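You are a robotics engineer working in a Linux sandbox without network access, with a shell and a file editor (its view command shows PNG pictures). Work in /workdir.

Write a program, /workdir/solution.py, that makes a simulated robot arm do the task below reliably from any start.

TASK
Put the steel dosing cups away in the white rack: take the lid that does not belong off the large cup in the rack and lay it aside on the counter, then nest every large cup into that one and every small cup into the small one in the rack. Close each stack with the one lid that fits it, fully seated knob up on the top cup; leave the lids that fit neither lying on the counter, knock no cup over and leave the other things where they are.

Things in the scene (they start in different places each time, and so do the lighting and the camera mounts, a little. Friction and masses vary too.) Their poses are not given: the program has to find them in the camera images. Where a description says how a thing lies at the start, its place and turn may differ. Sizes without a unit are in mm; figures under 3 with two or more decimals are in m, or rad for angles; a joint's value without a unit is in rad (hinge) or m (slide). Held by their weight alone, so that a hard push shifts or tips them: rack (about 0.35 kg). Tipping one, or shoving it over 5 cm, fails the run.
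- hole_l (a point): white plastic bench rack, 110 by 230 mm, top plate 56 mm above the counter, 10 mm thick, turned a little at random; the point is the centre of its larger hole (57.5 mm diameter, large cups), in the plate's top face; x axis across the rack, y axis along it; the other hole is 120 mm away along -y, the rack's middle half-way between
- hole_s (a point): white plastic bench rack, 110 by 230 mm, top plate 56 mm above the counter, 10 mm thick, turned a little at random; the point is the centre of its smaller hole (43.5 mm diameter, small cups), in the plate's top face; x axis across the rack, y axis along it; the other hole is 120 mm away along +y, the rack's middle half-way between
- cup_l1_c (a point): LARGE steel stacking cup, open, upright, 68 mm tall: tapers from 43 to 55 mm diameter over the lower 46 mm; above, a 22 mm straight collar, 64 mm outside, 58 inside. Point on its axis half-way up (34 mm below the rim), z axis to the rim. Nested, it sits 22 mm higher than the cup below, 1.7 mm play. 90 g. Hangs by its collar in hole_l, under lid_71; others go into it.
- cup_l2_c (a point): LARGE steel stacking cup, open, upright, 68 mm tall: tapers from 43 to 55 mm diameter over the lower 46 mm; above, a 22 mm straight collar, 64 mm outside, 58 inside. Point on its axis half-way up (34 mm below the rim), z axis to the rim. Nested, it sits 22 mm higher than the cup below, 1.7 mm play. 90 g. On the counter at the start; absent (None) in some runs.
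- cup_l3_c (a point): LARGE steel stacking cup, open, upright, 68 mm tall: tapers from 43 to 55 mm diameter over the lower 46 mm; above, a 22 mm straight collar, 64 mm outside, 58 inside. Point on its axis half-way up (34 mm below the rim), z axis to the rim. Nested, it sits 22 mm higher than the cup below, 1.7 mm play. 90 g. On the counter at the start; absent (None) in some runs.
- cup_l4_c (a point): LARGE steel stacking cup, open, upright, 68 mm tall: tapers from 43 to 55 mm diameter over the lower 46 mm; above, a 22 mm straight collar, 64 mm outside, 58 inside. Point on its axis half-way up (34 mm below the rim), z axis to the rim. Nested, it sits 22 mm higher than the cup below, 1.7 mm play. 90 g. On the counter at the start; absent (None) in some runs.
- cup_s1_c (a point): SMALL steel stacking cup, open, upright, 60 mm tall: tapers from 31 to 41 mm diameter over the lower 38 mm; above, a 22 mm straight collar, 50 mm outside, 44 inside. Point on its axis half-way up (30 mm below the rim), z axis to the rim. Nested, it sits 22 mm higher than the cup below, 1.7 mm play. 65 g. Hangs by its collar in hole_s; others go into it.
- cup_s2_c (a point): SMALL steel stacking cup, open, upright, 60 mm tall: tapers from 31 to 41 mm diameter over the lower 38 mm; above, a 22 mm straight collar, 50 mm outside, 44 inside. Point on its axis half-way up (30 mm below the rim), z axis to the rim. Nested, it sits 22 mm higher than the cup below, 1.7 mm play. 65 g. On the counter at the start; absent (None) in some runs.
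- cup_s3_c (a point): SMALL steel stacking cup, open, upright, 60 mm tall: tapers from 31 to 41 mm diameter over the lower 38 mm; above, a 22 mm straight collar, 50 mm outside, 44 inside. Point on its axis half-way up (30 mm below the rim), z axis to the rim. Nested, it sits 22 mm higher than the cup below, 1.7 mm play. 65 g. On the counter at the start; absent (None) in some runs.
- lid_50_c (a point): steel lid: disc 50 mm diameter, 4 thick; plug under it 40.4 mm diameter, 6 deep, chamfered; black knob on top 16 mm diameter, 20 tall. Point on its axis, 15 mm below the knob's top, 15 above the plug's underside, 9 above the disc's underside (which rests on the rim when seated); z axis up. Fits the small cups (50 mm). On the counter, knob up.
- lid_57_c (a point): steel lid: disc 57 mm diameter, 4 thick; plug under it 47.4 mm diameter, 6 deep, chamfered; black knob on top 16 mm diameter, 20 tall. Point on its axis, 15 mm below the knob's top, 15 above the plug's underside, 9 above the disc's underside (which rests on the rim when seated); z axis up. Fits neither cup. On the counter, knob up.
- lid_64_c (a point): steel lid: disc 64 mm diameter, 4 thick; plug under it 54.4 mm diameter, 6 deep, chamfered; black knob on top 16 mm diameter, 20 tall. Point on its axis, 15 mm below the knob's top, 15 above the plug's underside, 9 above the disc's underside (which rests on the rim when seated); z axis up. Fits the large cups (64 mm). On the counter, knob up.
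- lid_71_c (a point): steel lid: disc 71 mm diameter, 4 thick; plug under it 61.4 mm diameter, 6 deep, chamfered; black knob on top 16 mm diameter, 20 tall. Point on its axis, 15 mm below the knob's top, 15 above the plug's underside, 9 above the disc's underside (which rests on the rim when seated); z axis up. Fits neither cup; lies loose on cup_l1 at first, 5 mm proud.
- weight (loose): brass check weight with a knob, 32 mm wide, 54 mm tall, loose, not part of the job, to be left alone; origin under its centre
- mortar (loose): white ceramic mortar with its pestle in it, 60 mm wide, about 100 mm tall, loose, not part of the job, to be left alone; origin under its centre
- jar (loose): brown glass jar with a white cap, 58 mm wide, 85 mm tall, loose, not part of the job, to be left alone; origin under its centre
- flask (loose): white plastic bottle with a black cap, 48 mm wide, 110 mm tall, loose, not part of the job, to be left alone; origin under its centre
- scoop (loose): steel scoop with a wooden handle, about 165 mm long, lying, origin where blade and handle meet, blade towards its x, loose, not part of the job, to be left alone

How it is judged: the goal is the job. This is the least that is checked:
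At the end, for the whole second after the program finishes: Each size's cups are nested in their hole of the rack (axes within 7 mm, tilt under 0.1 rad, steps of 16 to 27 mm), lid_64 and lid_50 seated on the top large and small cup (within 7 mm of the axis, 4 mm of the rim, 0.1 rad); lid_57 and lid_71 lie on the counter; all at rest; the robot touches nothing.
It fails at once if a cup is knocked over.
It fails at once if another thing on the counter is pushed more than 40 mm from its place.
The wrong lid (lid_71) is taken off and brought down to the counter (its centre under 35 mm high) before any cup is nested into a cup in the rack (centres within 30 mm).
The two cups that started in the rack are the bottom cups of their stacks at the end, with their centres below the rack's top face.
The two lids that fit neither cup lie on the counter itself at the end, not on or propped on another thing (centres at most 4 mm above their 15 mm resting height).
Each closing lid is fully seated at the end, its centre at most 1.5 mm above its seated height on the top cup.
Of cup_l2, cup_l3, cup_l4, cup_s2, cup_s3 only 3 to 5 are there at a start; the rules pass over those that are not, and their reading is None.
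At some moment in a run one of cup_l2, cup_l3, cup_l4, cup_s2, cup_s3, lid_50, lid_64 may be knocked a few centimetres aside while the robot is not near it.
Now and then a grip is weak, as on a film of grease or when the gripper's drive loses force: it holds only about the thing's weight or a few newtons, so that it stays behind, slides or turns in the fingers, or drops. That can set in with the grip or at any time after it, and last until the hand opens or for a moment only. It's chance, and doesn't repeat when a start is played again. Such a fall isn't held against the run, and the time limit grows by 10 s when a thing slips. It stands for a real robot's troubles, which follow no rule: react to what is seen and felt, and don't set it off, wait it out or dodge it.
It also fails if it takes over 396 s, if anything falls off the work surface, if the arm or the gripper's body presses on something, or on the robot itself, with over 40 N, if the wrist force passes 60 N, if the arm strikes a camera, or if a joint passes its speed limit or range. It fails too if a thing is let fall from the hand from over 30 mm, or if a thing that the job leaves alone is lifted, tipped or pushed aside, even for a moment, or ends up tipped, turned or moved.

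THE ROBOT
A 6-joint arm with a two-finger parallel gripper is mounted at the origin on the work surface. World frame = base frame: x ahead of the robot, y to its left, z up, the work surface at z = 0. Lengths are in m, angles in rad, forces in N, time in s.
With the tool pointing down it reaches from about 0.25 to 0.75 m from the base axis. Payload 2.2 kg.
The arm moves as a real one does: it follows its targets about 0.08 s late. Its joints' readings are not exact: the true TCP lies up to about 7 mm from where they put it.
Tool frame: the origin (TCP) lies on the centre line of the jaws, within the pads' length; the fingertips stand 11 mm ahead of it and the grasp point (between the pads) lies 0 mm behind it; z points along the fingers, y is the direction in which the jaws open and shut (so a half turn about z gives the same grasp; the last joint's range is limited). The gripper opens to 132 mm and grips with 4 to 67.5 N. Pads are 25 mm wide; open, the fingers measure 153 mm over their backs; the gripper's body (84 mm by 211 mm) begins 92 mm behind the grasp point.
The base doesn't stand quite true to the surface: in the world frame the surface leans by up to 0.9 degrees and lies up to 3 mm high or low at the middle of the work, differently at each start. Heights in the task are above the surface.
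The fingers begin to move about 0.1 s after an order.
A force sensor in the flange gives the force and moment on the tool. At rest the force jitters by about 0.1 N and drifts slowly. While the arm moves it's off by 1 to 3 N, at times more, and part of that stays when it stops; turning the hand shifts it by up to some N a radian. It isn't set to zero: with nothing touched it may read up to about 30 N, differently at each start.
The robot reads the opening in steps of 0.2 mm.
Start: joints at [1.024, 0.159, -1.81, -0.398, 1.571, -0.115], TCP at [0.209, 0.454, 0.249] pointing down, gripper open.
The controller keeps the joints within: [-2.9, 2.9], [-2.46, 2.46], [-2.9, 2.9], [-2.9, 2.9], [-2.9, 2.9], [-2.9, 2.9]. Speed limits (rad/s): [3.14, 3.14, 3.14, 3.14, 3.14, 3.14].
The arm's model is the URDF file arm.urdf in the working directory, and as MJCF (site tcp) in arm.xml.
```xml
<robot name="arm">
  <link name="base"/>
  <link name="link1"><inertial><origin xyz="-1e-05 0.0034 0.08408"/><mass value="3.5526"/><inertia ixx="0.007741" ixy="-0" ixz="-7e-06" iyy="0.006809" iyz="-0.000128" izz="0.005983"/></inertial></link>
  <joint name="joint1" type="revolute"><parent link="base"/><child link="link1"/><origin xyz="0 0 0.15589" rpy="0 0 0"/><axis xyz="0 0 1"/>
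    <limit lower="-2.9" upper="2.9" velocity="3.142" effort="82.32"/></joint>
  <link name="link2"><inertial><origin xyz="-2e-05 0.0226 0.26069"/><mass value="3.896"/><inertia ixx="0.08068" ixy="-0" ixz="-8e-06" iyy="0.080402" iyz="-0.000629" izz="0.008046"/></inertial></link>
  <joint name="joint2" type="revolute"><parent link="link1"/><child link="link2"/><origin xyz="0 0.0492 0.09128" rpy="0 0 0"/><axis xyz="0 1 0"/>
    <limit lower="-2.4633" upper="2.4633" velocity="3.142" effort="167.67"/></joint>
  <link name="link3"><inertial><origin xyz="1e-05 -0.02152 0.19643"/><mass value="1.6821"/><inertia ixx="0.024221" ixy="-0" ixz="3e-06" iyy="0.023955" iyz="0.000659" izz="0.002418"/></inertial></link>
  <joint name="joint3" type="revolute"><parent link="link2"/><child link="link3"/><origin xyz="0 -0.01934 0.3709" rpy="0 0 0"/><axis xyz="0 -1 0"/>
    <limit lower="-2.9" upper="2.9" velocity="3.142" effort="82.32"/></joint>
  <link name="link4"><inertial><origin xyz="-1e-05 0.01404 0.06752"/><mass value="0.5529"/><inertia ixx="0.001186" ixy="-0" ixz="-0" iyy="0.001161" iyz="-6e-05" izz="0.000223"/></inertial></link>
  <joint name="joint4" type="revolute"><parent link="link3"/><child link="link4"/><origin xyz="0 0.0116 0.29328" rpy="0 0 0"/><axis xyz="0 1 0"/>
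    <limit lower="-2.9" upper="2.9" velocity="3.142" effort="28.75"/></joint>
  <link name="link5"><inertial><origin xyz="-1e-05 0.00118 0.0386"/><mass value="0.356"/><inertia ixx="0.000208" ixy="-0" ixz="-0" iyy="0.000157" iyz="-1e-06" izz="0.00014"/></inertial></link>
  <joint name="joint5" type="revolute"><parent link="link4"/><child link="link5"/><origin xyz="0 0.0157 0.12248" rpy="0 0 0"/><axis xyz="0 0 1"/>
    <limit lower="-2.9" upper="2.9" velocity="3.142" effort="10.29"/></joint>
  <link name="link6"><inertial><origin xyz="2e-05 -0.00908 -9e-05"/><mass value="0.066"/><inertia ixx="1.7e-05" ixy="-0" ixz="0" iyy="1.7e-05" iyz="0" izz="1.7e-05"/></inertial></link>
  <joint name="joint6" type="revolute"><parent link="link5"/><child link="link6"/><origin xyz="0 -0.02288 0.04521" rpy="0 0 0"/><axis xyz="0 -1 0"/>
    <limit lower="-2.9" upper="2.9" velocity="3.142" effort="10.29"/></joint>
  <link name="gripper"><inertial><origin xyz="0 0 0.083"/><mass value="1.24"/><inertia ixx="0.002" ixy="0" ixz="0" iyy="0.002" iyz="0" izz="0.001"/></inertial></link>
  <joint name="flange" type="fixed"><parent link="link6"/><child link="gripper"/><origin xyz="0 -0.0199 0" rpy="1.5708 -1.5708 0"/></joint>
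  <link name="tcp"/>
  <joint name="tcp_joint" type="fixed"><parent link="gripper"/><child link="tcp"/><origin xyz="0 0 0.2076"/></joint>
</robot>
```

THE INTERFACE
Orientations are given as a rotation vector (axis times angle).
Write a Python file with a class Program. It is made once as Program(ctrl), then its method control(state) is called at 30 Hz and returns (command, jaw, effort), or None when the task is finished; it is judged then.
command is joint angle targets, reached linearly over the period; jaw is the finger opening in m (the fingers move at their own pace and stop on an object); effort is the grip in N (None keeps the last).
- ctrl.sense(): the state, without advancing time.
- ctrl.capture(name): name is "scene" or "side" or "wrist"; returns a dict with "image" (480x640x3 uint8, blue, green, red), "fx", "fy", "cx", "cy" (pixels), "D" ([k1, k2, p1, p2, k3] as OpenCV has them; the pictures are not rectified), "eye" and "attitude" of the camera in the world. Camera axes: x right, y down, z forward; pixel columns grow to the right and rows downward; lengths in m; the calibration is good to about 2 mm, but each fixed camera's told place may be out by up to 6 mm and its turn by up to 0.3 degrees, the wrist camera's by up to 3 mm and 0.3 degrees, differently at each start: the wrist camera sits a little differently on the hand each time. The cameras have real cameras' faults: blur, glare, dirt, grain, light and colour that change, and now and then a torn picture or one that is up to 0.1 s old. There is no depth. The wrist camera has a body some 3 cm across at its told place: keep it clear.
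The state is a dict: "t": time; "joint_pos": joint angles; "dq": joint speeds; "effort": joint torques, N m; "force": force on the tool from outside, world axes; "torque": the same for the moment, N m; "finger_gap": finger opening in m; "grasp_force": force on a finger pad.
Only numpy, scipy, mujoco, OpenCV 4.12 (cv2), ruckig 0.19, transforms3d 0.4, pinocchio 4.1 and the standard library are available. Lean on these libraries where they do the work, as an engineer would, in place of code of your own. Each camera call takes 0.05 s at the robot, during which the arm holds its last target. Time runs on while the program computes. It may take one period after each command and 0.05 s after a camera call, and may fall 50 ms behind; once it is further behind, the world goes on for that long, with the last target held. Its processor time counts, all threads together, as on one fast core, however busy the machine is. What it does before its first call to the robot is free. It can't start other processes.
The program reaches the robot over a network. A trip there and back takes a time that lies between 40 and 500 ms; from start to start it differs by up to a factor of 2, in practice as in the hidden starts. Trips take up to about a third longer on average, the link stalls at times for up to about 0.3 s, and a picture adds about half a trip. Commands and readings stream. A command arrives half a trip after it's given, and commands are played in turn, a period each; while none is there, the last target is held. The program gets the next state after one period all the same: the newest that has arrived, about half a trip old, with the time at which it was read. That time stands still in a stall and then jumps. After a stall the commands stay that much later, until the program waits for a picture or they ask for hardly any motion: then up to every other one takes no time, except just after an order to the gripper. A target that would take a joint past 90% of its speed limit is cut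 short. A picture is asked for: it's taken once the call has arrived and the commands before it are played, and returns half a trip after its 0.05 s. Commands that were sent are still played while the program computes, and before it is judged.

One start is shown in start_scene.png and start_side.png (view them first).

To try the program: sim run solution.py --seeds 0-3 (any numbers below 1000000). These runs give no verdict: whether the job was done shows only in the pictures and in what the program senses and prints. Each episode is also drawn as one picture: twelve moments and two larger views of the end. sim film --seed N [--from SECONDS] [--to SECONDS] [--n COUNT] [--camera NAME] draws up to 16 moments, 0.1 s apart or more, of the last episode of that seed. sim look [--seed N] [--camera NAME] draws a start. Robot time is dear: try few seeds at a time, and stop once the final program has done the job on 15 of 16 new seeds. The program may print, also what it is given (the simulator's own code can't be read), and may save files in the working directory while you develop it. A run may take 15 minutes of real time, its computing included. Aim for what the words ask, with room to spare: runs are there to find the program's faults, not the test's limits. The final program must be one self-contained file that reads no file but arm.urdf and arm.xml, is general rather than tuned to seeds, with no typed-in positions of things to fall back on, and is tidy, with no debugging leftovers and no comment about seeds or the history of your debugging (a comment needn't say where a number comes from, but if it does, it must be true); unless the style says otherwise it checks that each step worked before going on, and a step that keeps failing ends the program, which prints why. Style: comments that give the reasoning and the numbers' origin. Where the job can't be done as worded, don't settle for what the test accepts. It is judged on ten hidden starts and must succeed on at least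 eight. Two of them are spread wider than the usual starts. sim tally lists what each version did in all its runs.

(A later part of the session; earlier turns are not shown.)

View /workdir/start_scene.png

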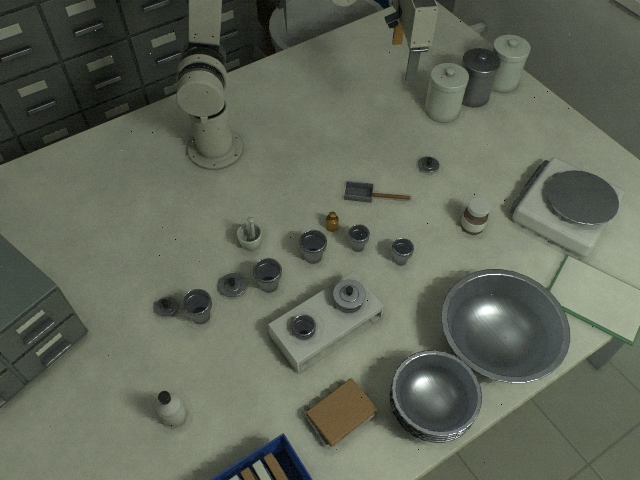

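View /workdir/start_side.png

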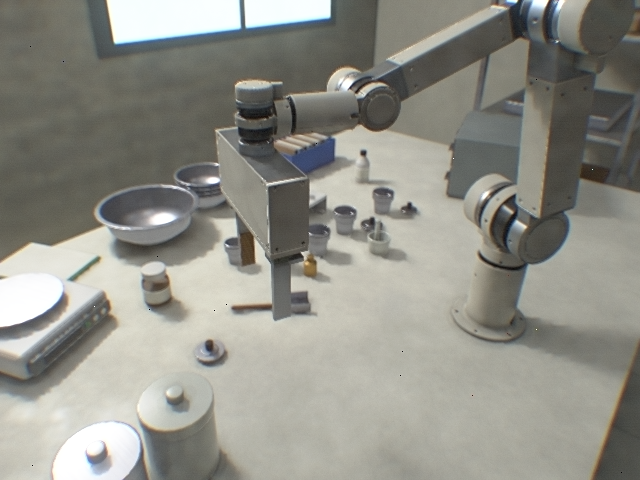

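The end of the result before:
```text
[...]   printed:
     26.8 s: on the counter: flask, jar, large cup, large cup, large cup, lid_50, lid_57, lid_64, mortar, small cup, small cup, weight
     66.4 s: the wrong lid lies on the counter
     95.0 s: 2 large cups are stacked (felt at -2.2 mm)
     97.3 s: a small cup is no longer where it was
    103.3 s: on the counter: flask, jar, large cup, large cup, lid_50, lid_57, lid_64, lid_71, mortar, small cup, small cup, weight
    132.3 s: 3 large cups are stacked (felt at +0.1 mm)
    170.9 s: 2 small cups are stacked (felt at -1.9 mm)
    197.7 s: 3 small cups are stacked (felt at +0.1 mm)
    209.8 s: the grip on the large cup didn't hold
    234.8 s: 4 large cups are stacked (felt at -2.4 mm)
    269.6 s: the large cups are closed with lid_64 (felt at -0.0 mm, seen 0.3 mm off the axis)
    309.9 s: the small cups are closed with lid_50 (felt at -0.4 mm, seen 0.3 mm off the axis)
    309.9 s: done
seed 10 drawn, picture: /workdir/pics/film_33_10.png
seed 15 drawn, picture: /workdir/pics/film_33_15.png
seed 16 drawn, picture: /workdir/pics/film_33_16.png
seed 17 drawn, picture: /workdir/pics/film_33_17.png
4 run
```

```bash
cd /workdir && sim tally | tail -3; cat > dev/ends.py <<'E'
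import cv2,sys,glob,os,numpy as np
ims=[]
for s in sys.argv[1:]:
    im=cv2.imread(max(glob.glob(f'pics/film_*_{s}.png'),key=os.path.getmtime))
    o=np.hstack([np.vstack([im[:225,:300],im[450:675,900:]]),im[675:]]);cv2.putText(o,s,(320,60),0,1.2,(0,0,255),2);ims.append(o)
cv2.imwrite('m.png',np.vstack(ims))
E
python3 dev/ends.py 10 15 16 17; sim film --seed 15 --from 146 --to 166 --n 12 --camera wrist
```

View /workdir/m.png

```text
version 9, dev/injected.py: 3 runs, on seeds 7,9,11; peak wrist force 28 N, highest fall 14 mm, largest shift of a thing to be left alone 4 mm
version 10, dev/logged.py: 1 runs, on seeds 10; peak wrist force 28 N, highest fall 0 mm, largest shift of a thing to be left alone 0 mm
version 11, solution.py as it stands: 4 runs, on seeds 10,15-17; peak wrist force 25 N, highest fall 1 mm, largest shift of a thing to be left alone 0 mm
picture: /workdir/pics/part_3_15.png
```

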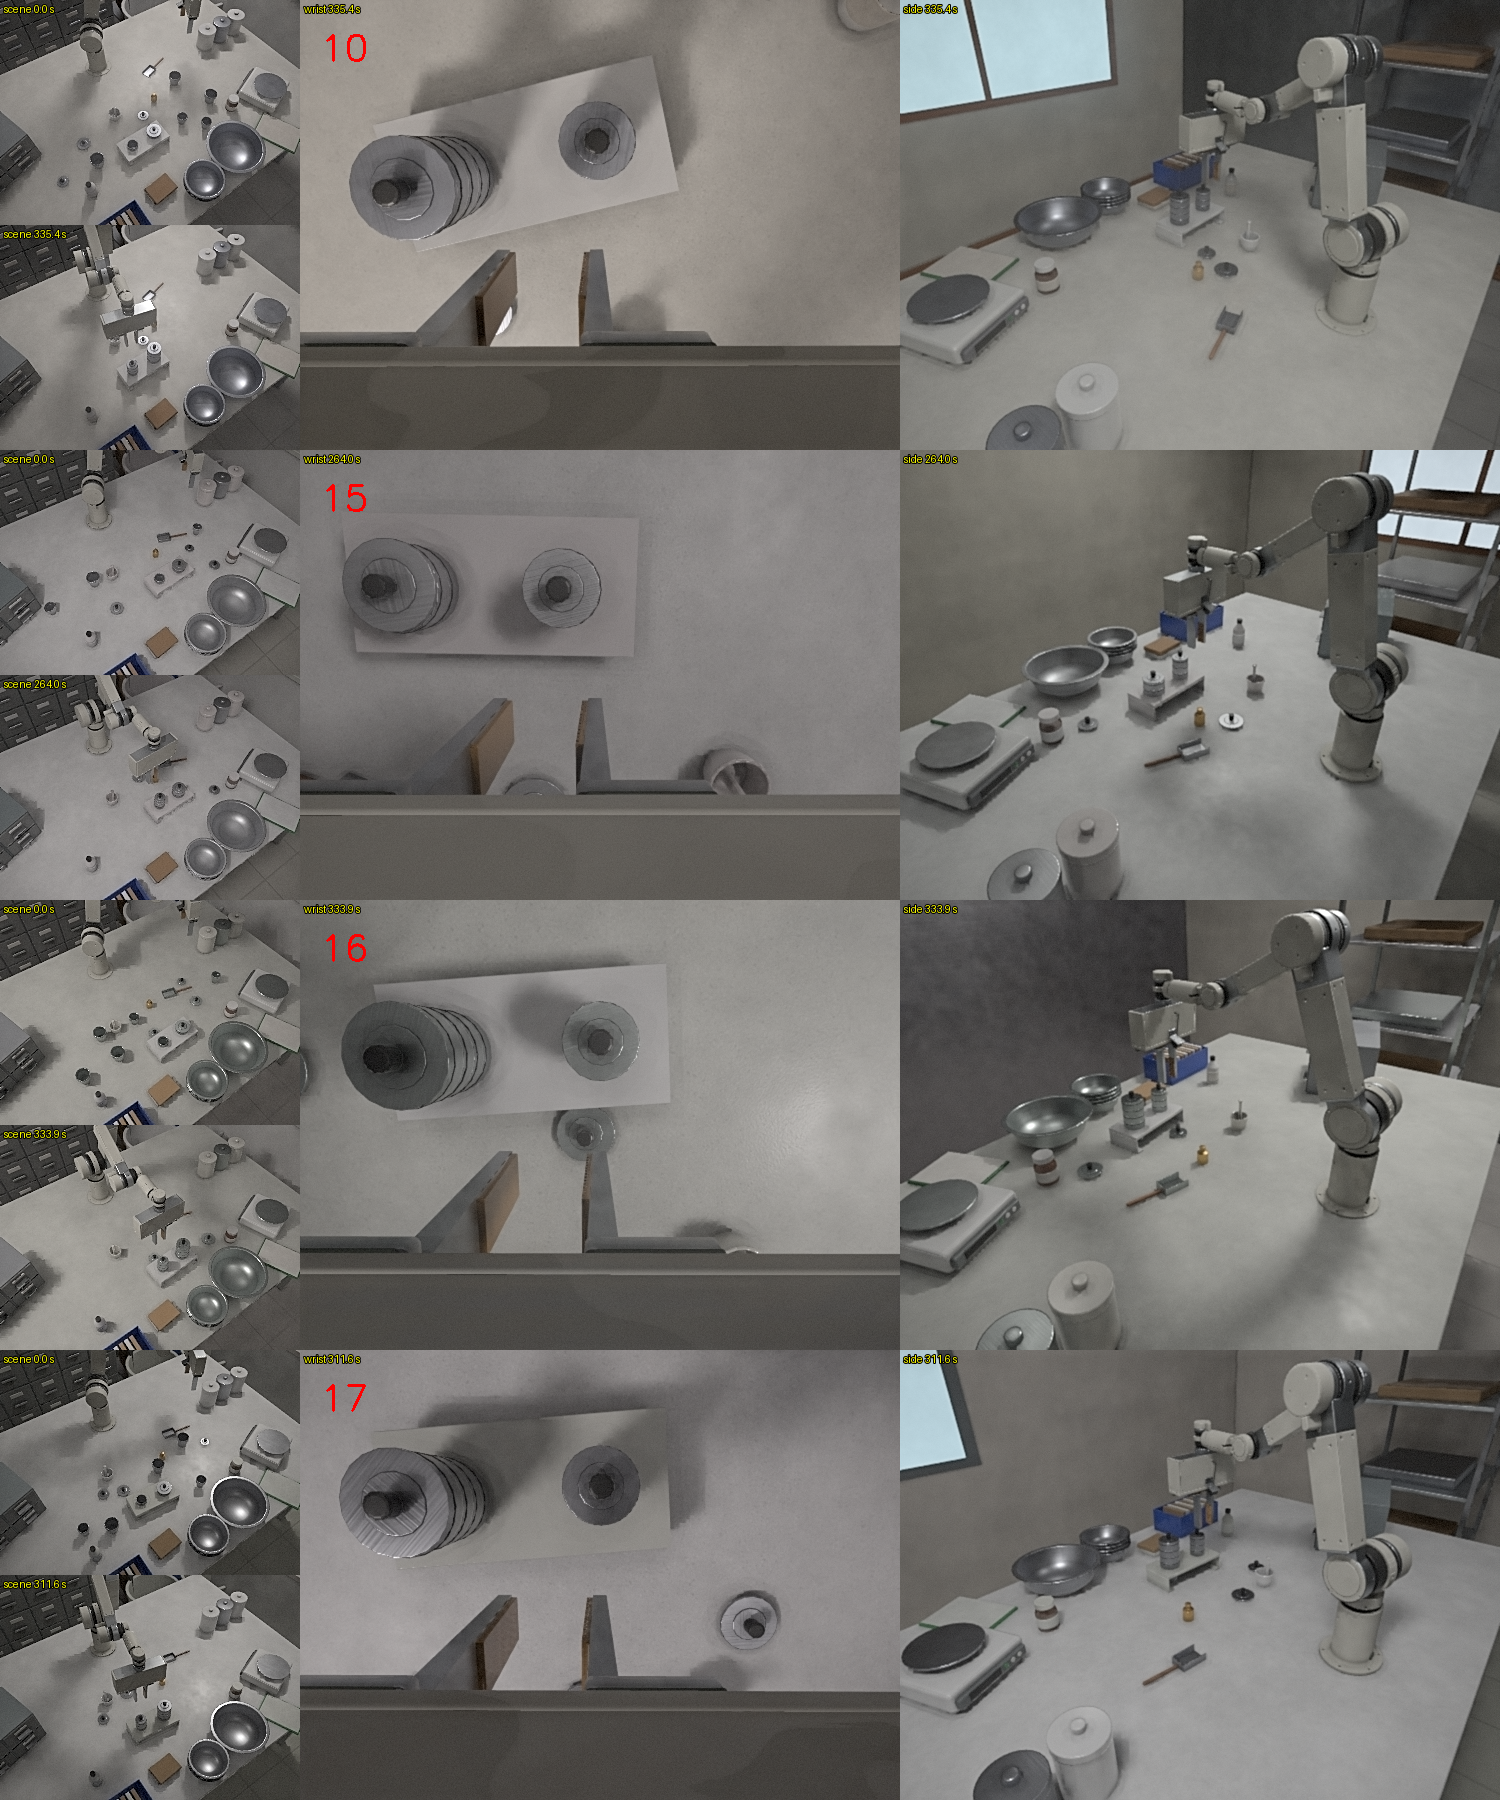

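View /workdir/pics/part_3_15.png

```bash
cd /workdir && sim run solution.py --seeds 18-21 | sed 's/large cup/L/g;s/small cup/S/g'; python3 dev/ends.py 18 19 20 21; sim tally | tail -1
```

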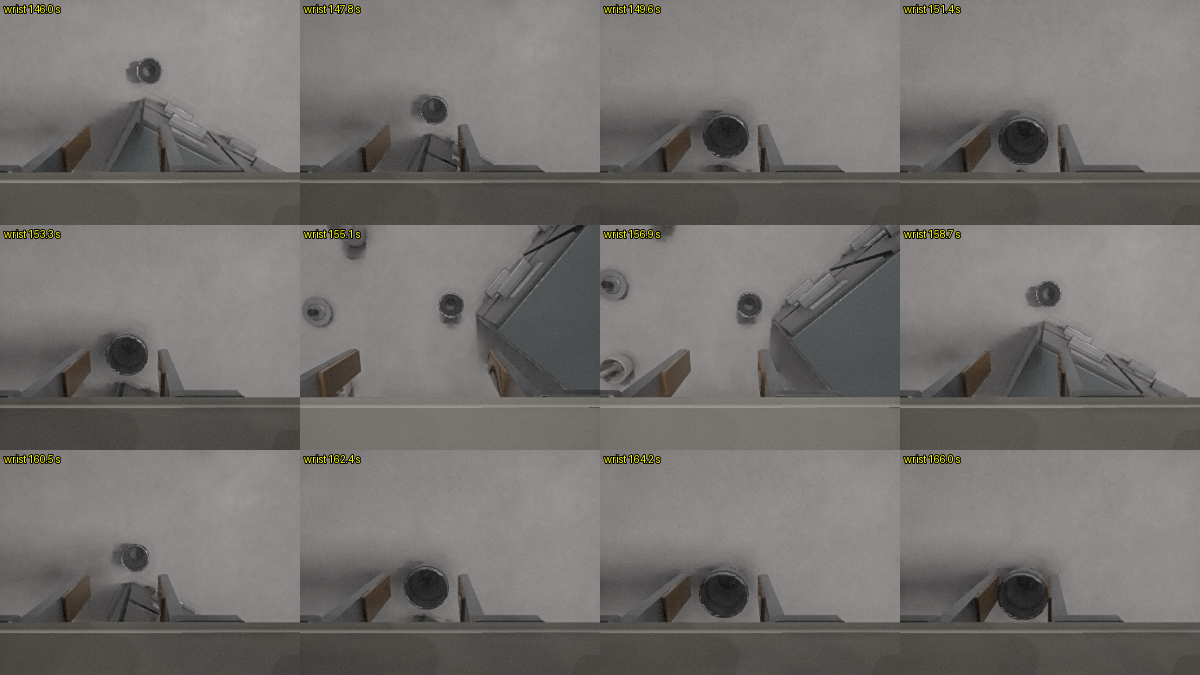

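```text
seed 18: ran (282.39 s, 14.54 s of it while the program computed)
  peaks (forces smoothed over 0.04 s; joint_speed as a share of its limit): {'wrist_N': 27.2, 'joint_speed': 0.51}
  printed:
     26.4 s: on the counter: flask, jar, L, L, lid_50, lid_57, lid_64, mortar, S, weight
     42.9 s: on the counter: flask, jar, L, L, L, lid_50, lid_57, lid_64, mortar, S, weight
     74.7 s: the wrong lid lies on the counter
    102.1 s: 2 Ls are stacked (felt at -0.3 mm)
    130.3 s: 3 Ls are stacked (felt at +0.1 mm)
    156.3 s: 4 Ls are stacked (felt at -1.7 mm)
    191.5 s: 2 Ss are stacked (felt at -4.5 mm)
    230.7 s: the Ls are closed with lid_64 (felt at +0.4 mm, seen 0.3 mm off the axis)
    280.7 s: the Ss are closed with lid_50 (felt at +0.2 mm, seen 0.2 mm off the axis)
    280.7 s: done
seed 19: ran (251.29 s, 15.51 s of it while the program computed)
  peaks (forces smoothed over 0.04 s; joint_speed as a share of its limit): {'wrist_N': 24.06, 'joint_speed': 0.55}
  printed:
     28.4 s: on the counter: flask, jar, L, L, lid_50, lid_57, lid_64, mortar, S, weight
     42.6 s: a lid_64 is no longer where it was
     49.4 s: on the counter: flask, jar, L, L, lid_50, lid_57, lid_64, mortar, S, weight
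     83.6 s: the wrong lid lies on the counter
    116.1 s: 2 Ss are stacked (felt at +0.2 mm)
    146.0 s: 2 Ls are stacked (felt at -1.1 mm)
    178.1 s: 3 Ls are stacked (felt at -0.8 mm)
    214.9 s: the Ls are closed with lid_64 (felt at -0.0 mm, seen 0.3 mm off the axis)
    249.4 s: the Ss are closed with lid_50 (felt at -0.1 mm, seen 1.0 mm off the axis)
    249.4 s: done
seed 20: ran (308.38 s, 13.53 s of it while the program computed)
  peaks (forces smoothed over 0.04 s; joint_speed as a share of its limit): {'wrist_N': 14.88, 'joint_speed': 0.46}
  printed:
     28.8 s: on the counter: flask, jar, L, L, L, lid_50, lid_57, lid_64, mortar, S, S, weight
     73.4 s: the wrong lid lies on the counter
    104.9 s: 2 Ls are stacked (felt at -0.0 mm)
    132.0 s: 3 Ls are stacked (felt at -0.6 mm)
    160.9 s: 4 Ls are stacked (felt at -1.1 mm)
    192.8 s: 2 Ss are stacked (felt at -1.9 mm)
    225.8 s: 3 Ss are stacked (felt at -0.7 mm)
    267.2 s: the Ls are closed with lid_64 (felt at -0.0 mm, seen 0.3 mm off the axis)
    306.5 s: the Ss are closed with lid_50 (felt at +0.1 mm, seen 0.3 mm off the axis)
    306.5 s: done
seed 21: ran (321.5 s, 16.47 s of it while the program computed)
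  peaks (forces smoothed over 0.04 s; joint_speed as a share of its limit): {'wrist_N': 15.61, 'joint_speed': 0.46}
  printed:
     27.8 s: on the counter: flask, jar, L, L, L, lid_50, lid_57, lid_64, mortar, S, S, weight
     68.4 s: the wrong lid lies on the counter
     98.9 s: 2 Ls are stacked (felt at -0.5 mm)
    148.0 s: 2 Ss are stacked (felt at +2.0 mm)
    152.5 s: a L is no longer where it was
    158.8 s: on the counter: flask, jar, L, L, lid_50, lid_57, lid_64, lid_71, mortar, S, weight
    187.9 s: 3 Ls are stacked (felt at -0.6 mm)
    220.7 s: 3 Ss are stacked (felt at +0.6 mm)
    249.3 s: 4 Ls are stacked (felt at +0.3 mm)
    284.5 s: the Ls are closed with lid_64 (felt at -0.0 mm, seen 0.5 mm off the axis)
    319.7 s: the Ss are closed with lid_50 (felt at +0.3 mm, seen 0.5 mm off the axis)
    319.7 s: done
seed 18 drawn, picture: /workdir/pics/film_37_18.png
seed 19 drawn, picture: /workdir/pics/film_37_19.png
seed 20 drawn, picture: /workdir/pics/film_37_20.png
seed 21 drawn, picture: /workdir/pics/film_37_21.png
4 run
version 11, solution.py as it stands: 8 runs, on seeds 10,15-21; peak wrist force 27 N, highest fall 1 mm, largest shift of a thing to be left alone 2 mm
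```

View /workdir/m.png

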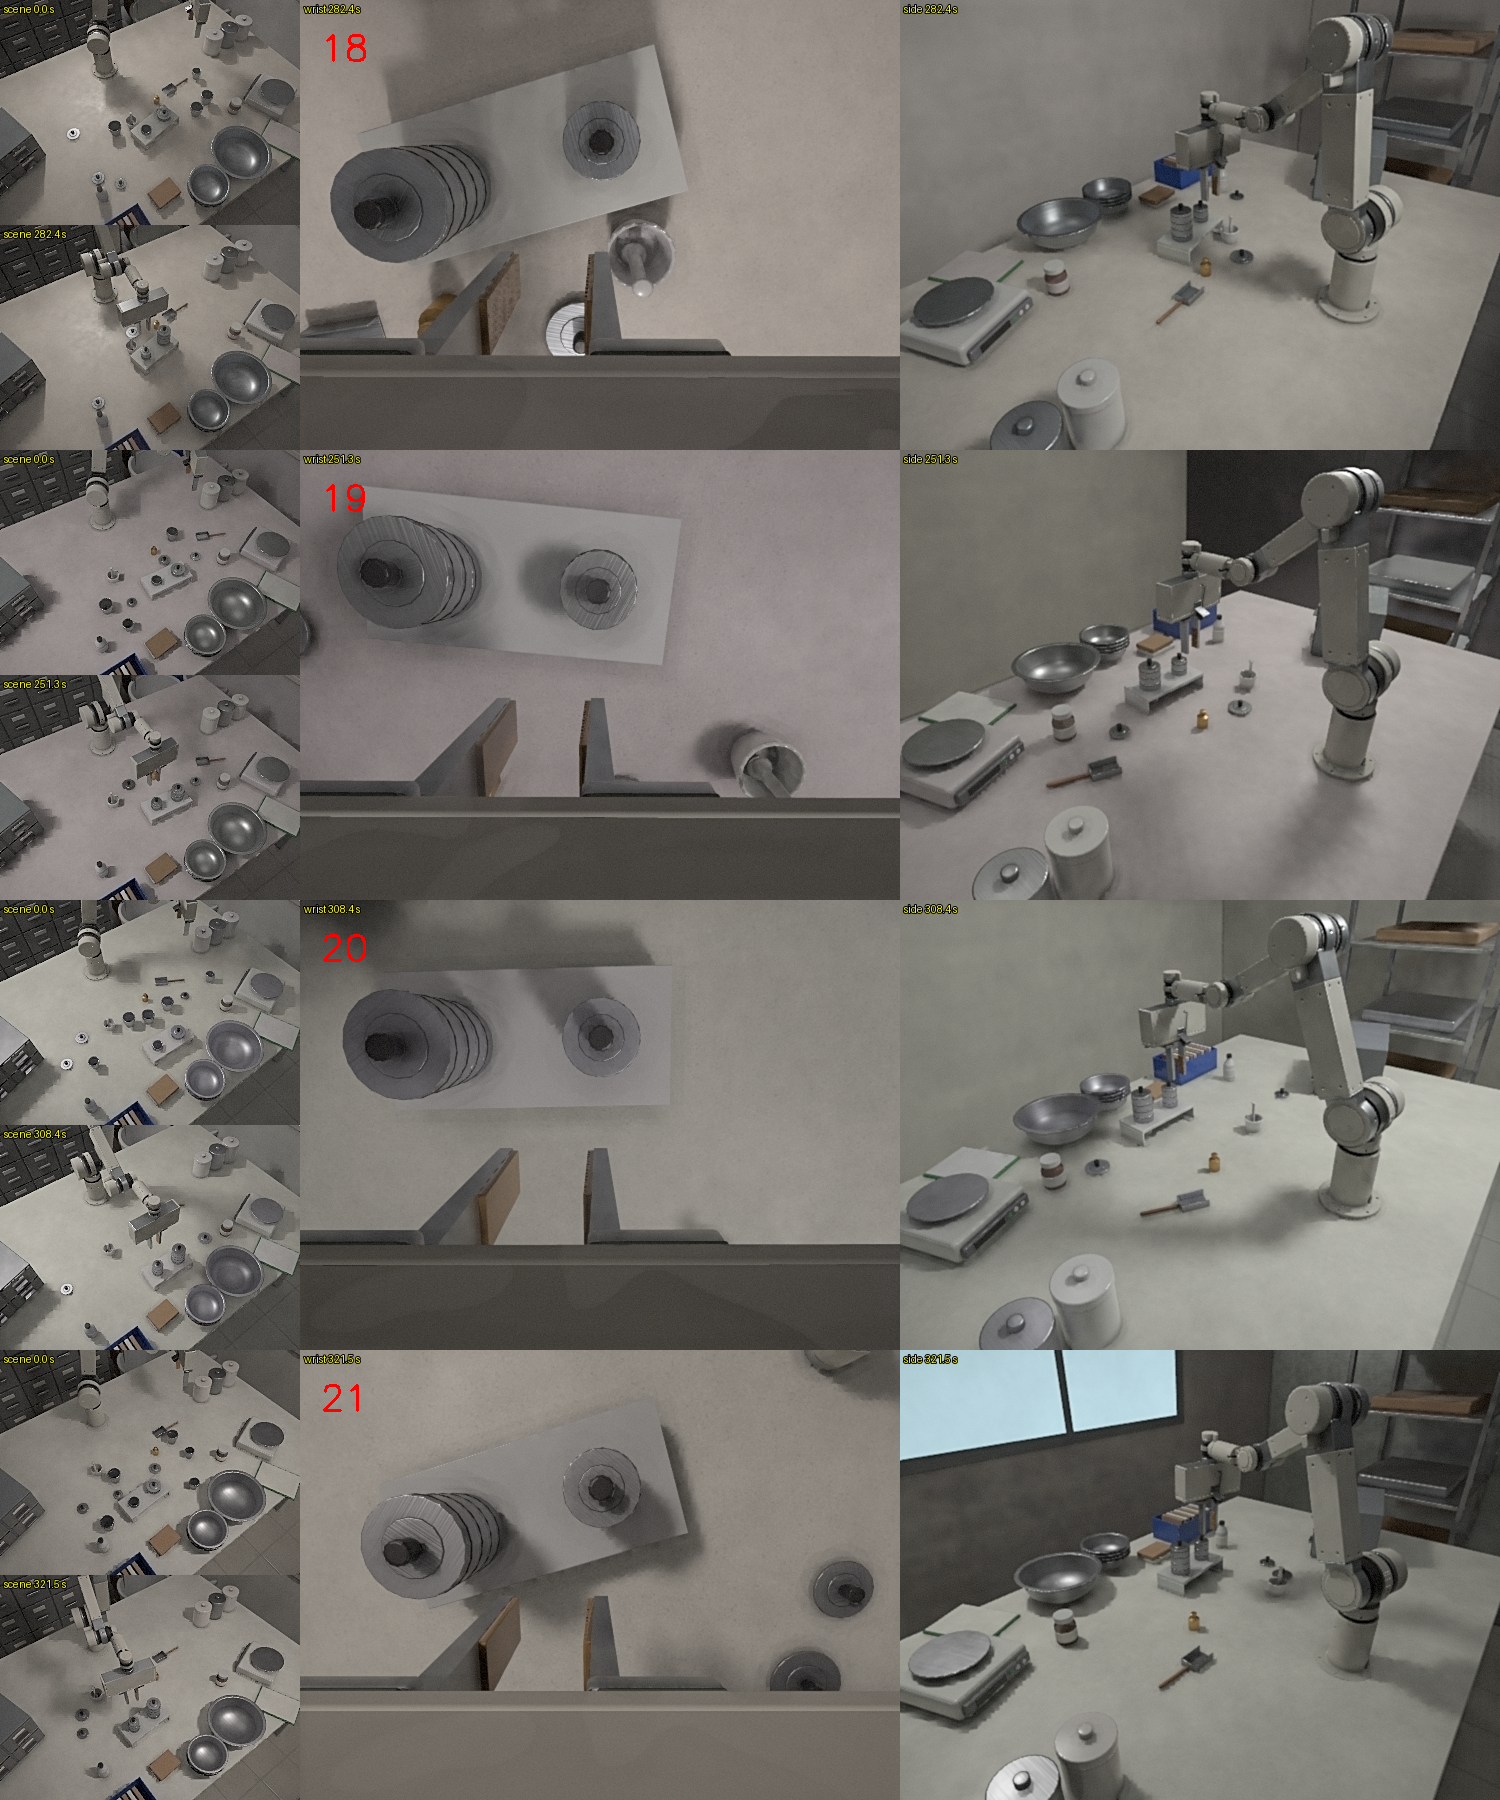

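```bash
cd /workdir && cp $(sim film --seed 21 --from 101 --to 140 --n 16 --camera wrist | awk '/picture/{print $2}') a.png; cp $(sim film --seed 18 --from 233 --to 272 --n 16 --camera wrist| awk '/picture/{print $2}') b.png; cp $(sim film --seed 21 --from 190 --to 212 --n 16 --camera wrist | awk '/picture/{print $2}') c.png
```

View /workdir/a.png

View /workdir/b.png

View /workdir/c.png

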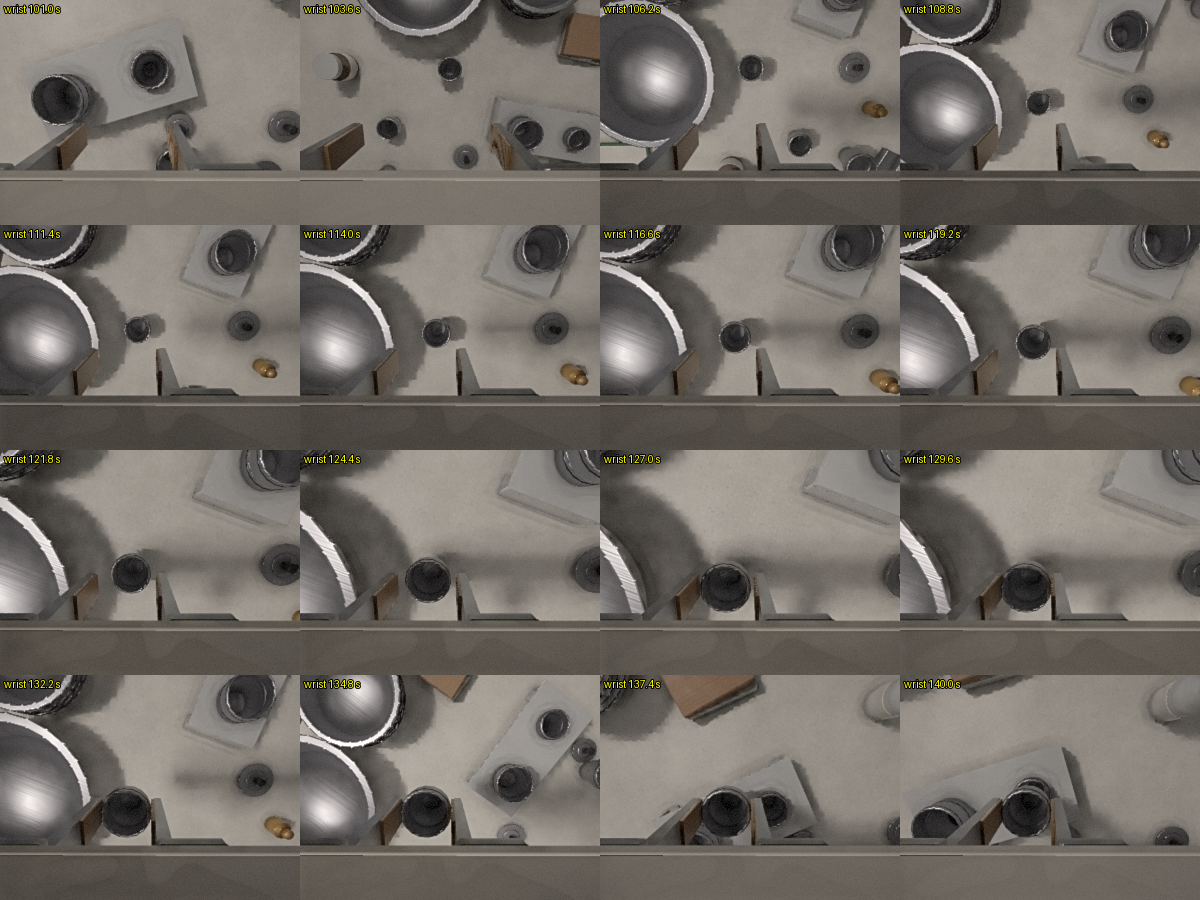

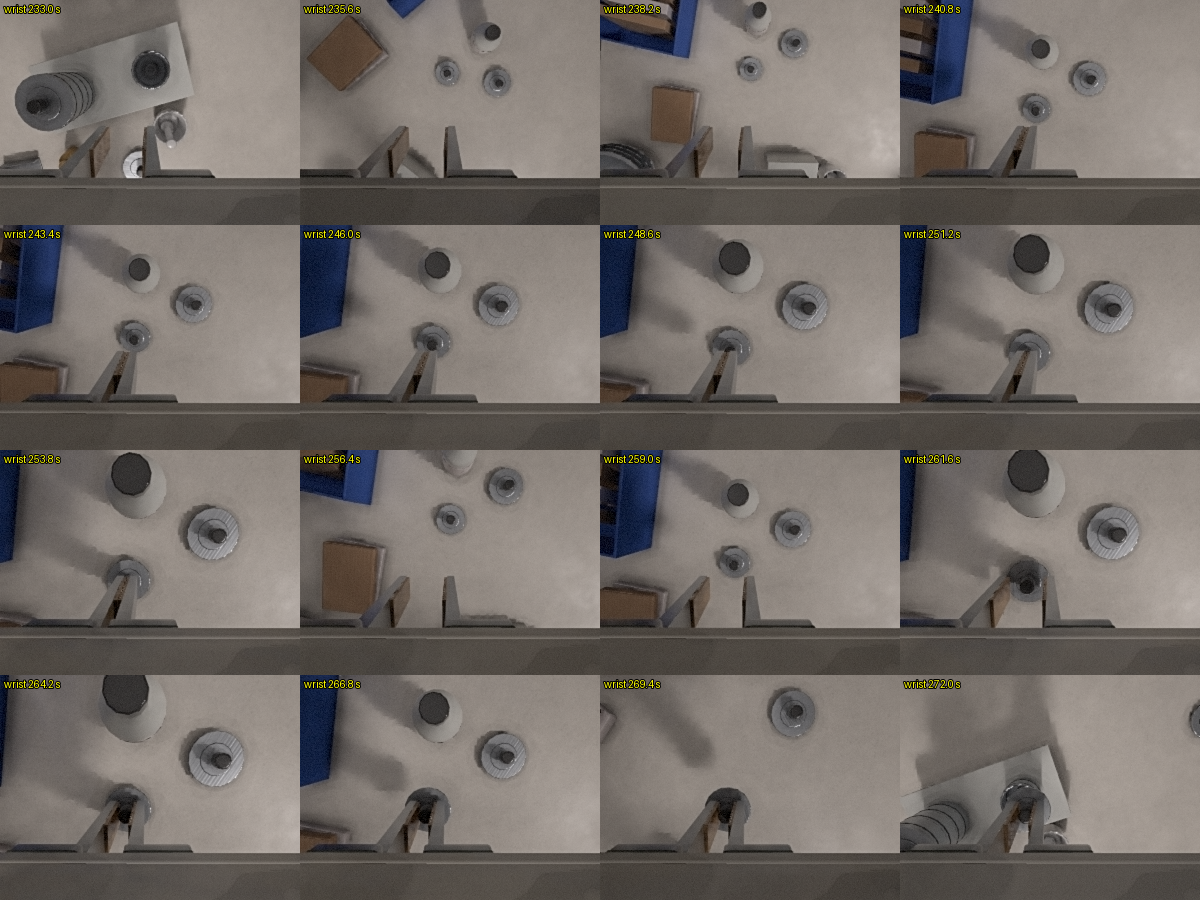

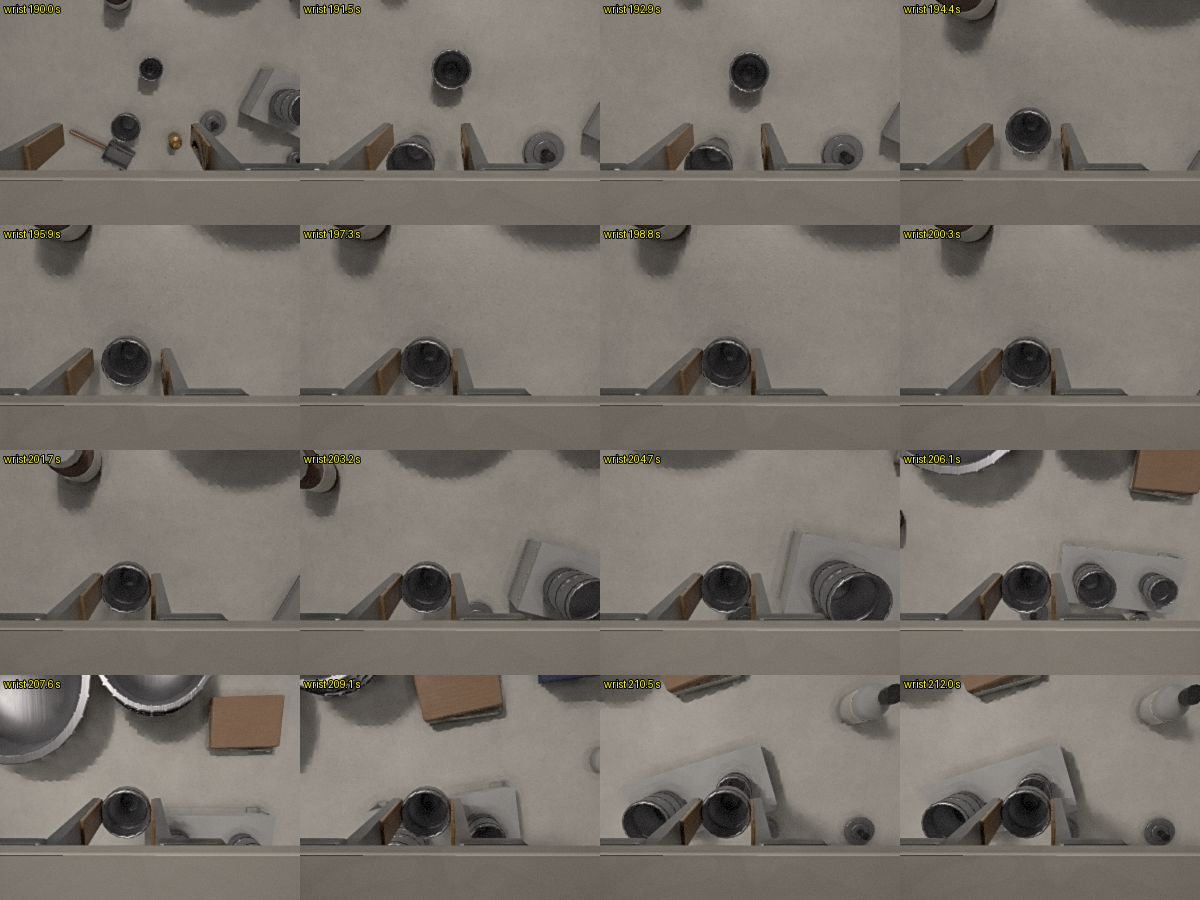

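```bash
cd /workdir && cat > dev/diff.py <<'E'
import cv2,sys,subprocess,numpy as np
rows=[]
for s in sys.argv[1:]:
    r=[]
    for cam in('side','scene'):
        p=subprocess.run(f'sim film --seed {s} --n 2 --camera {cam}',shell=True,capture_output=True,text=True).stdout.split()[-1]
        im=cv2.imread(p);h=im.shape[0];w=h*4//3;print(im.shape)
        a,b=[np.log(cv2.GaussianBlur(x.mean(2),(0,0),.6)+8) for x in(im[:,:w],im[:,w:2*w])]
        d=b-a;d-=cv2.GaussianBlur(d,(0,0),6)
        o=np.clip(im[:,:w]*.4+70+d[...,None]*[-500,0,500],0,255).astype('uint8');o=cv2.resize(o,(720,540));cv2.putText(o,s,(10,60),0,1.2,(0,255,0),2);r.append(o)
    rows.append(np.hstack(r))
cv2.imwrite('m.png',np.vstack(rows))
E
python3 dev/diff.py 18 19 20 21
```

View /workdir/m.png

```text
(450, 1200, 3)
(450, 1200, 3)
(450, 1200, 3)
(450, 1200, 3)
(450, 1200, 3)
(450, 1200, 3)
(450, 1200, 3)
(450, 1200, 3)
```

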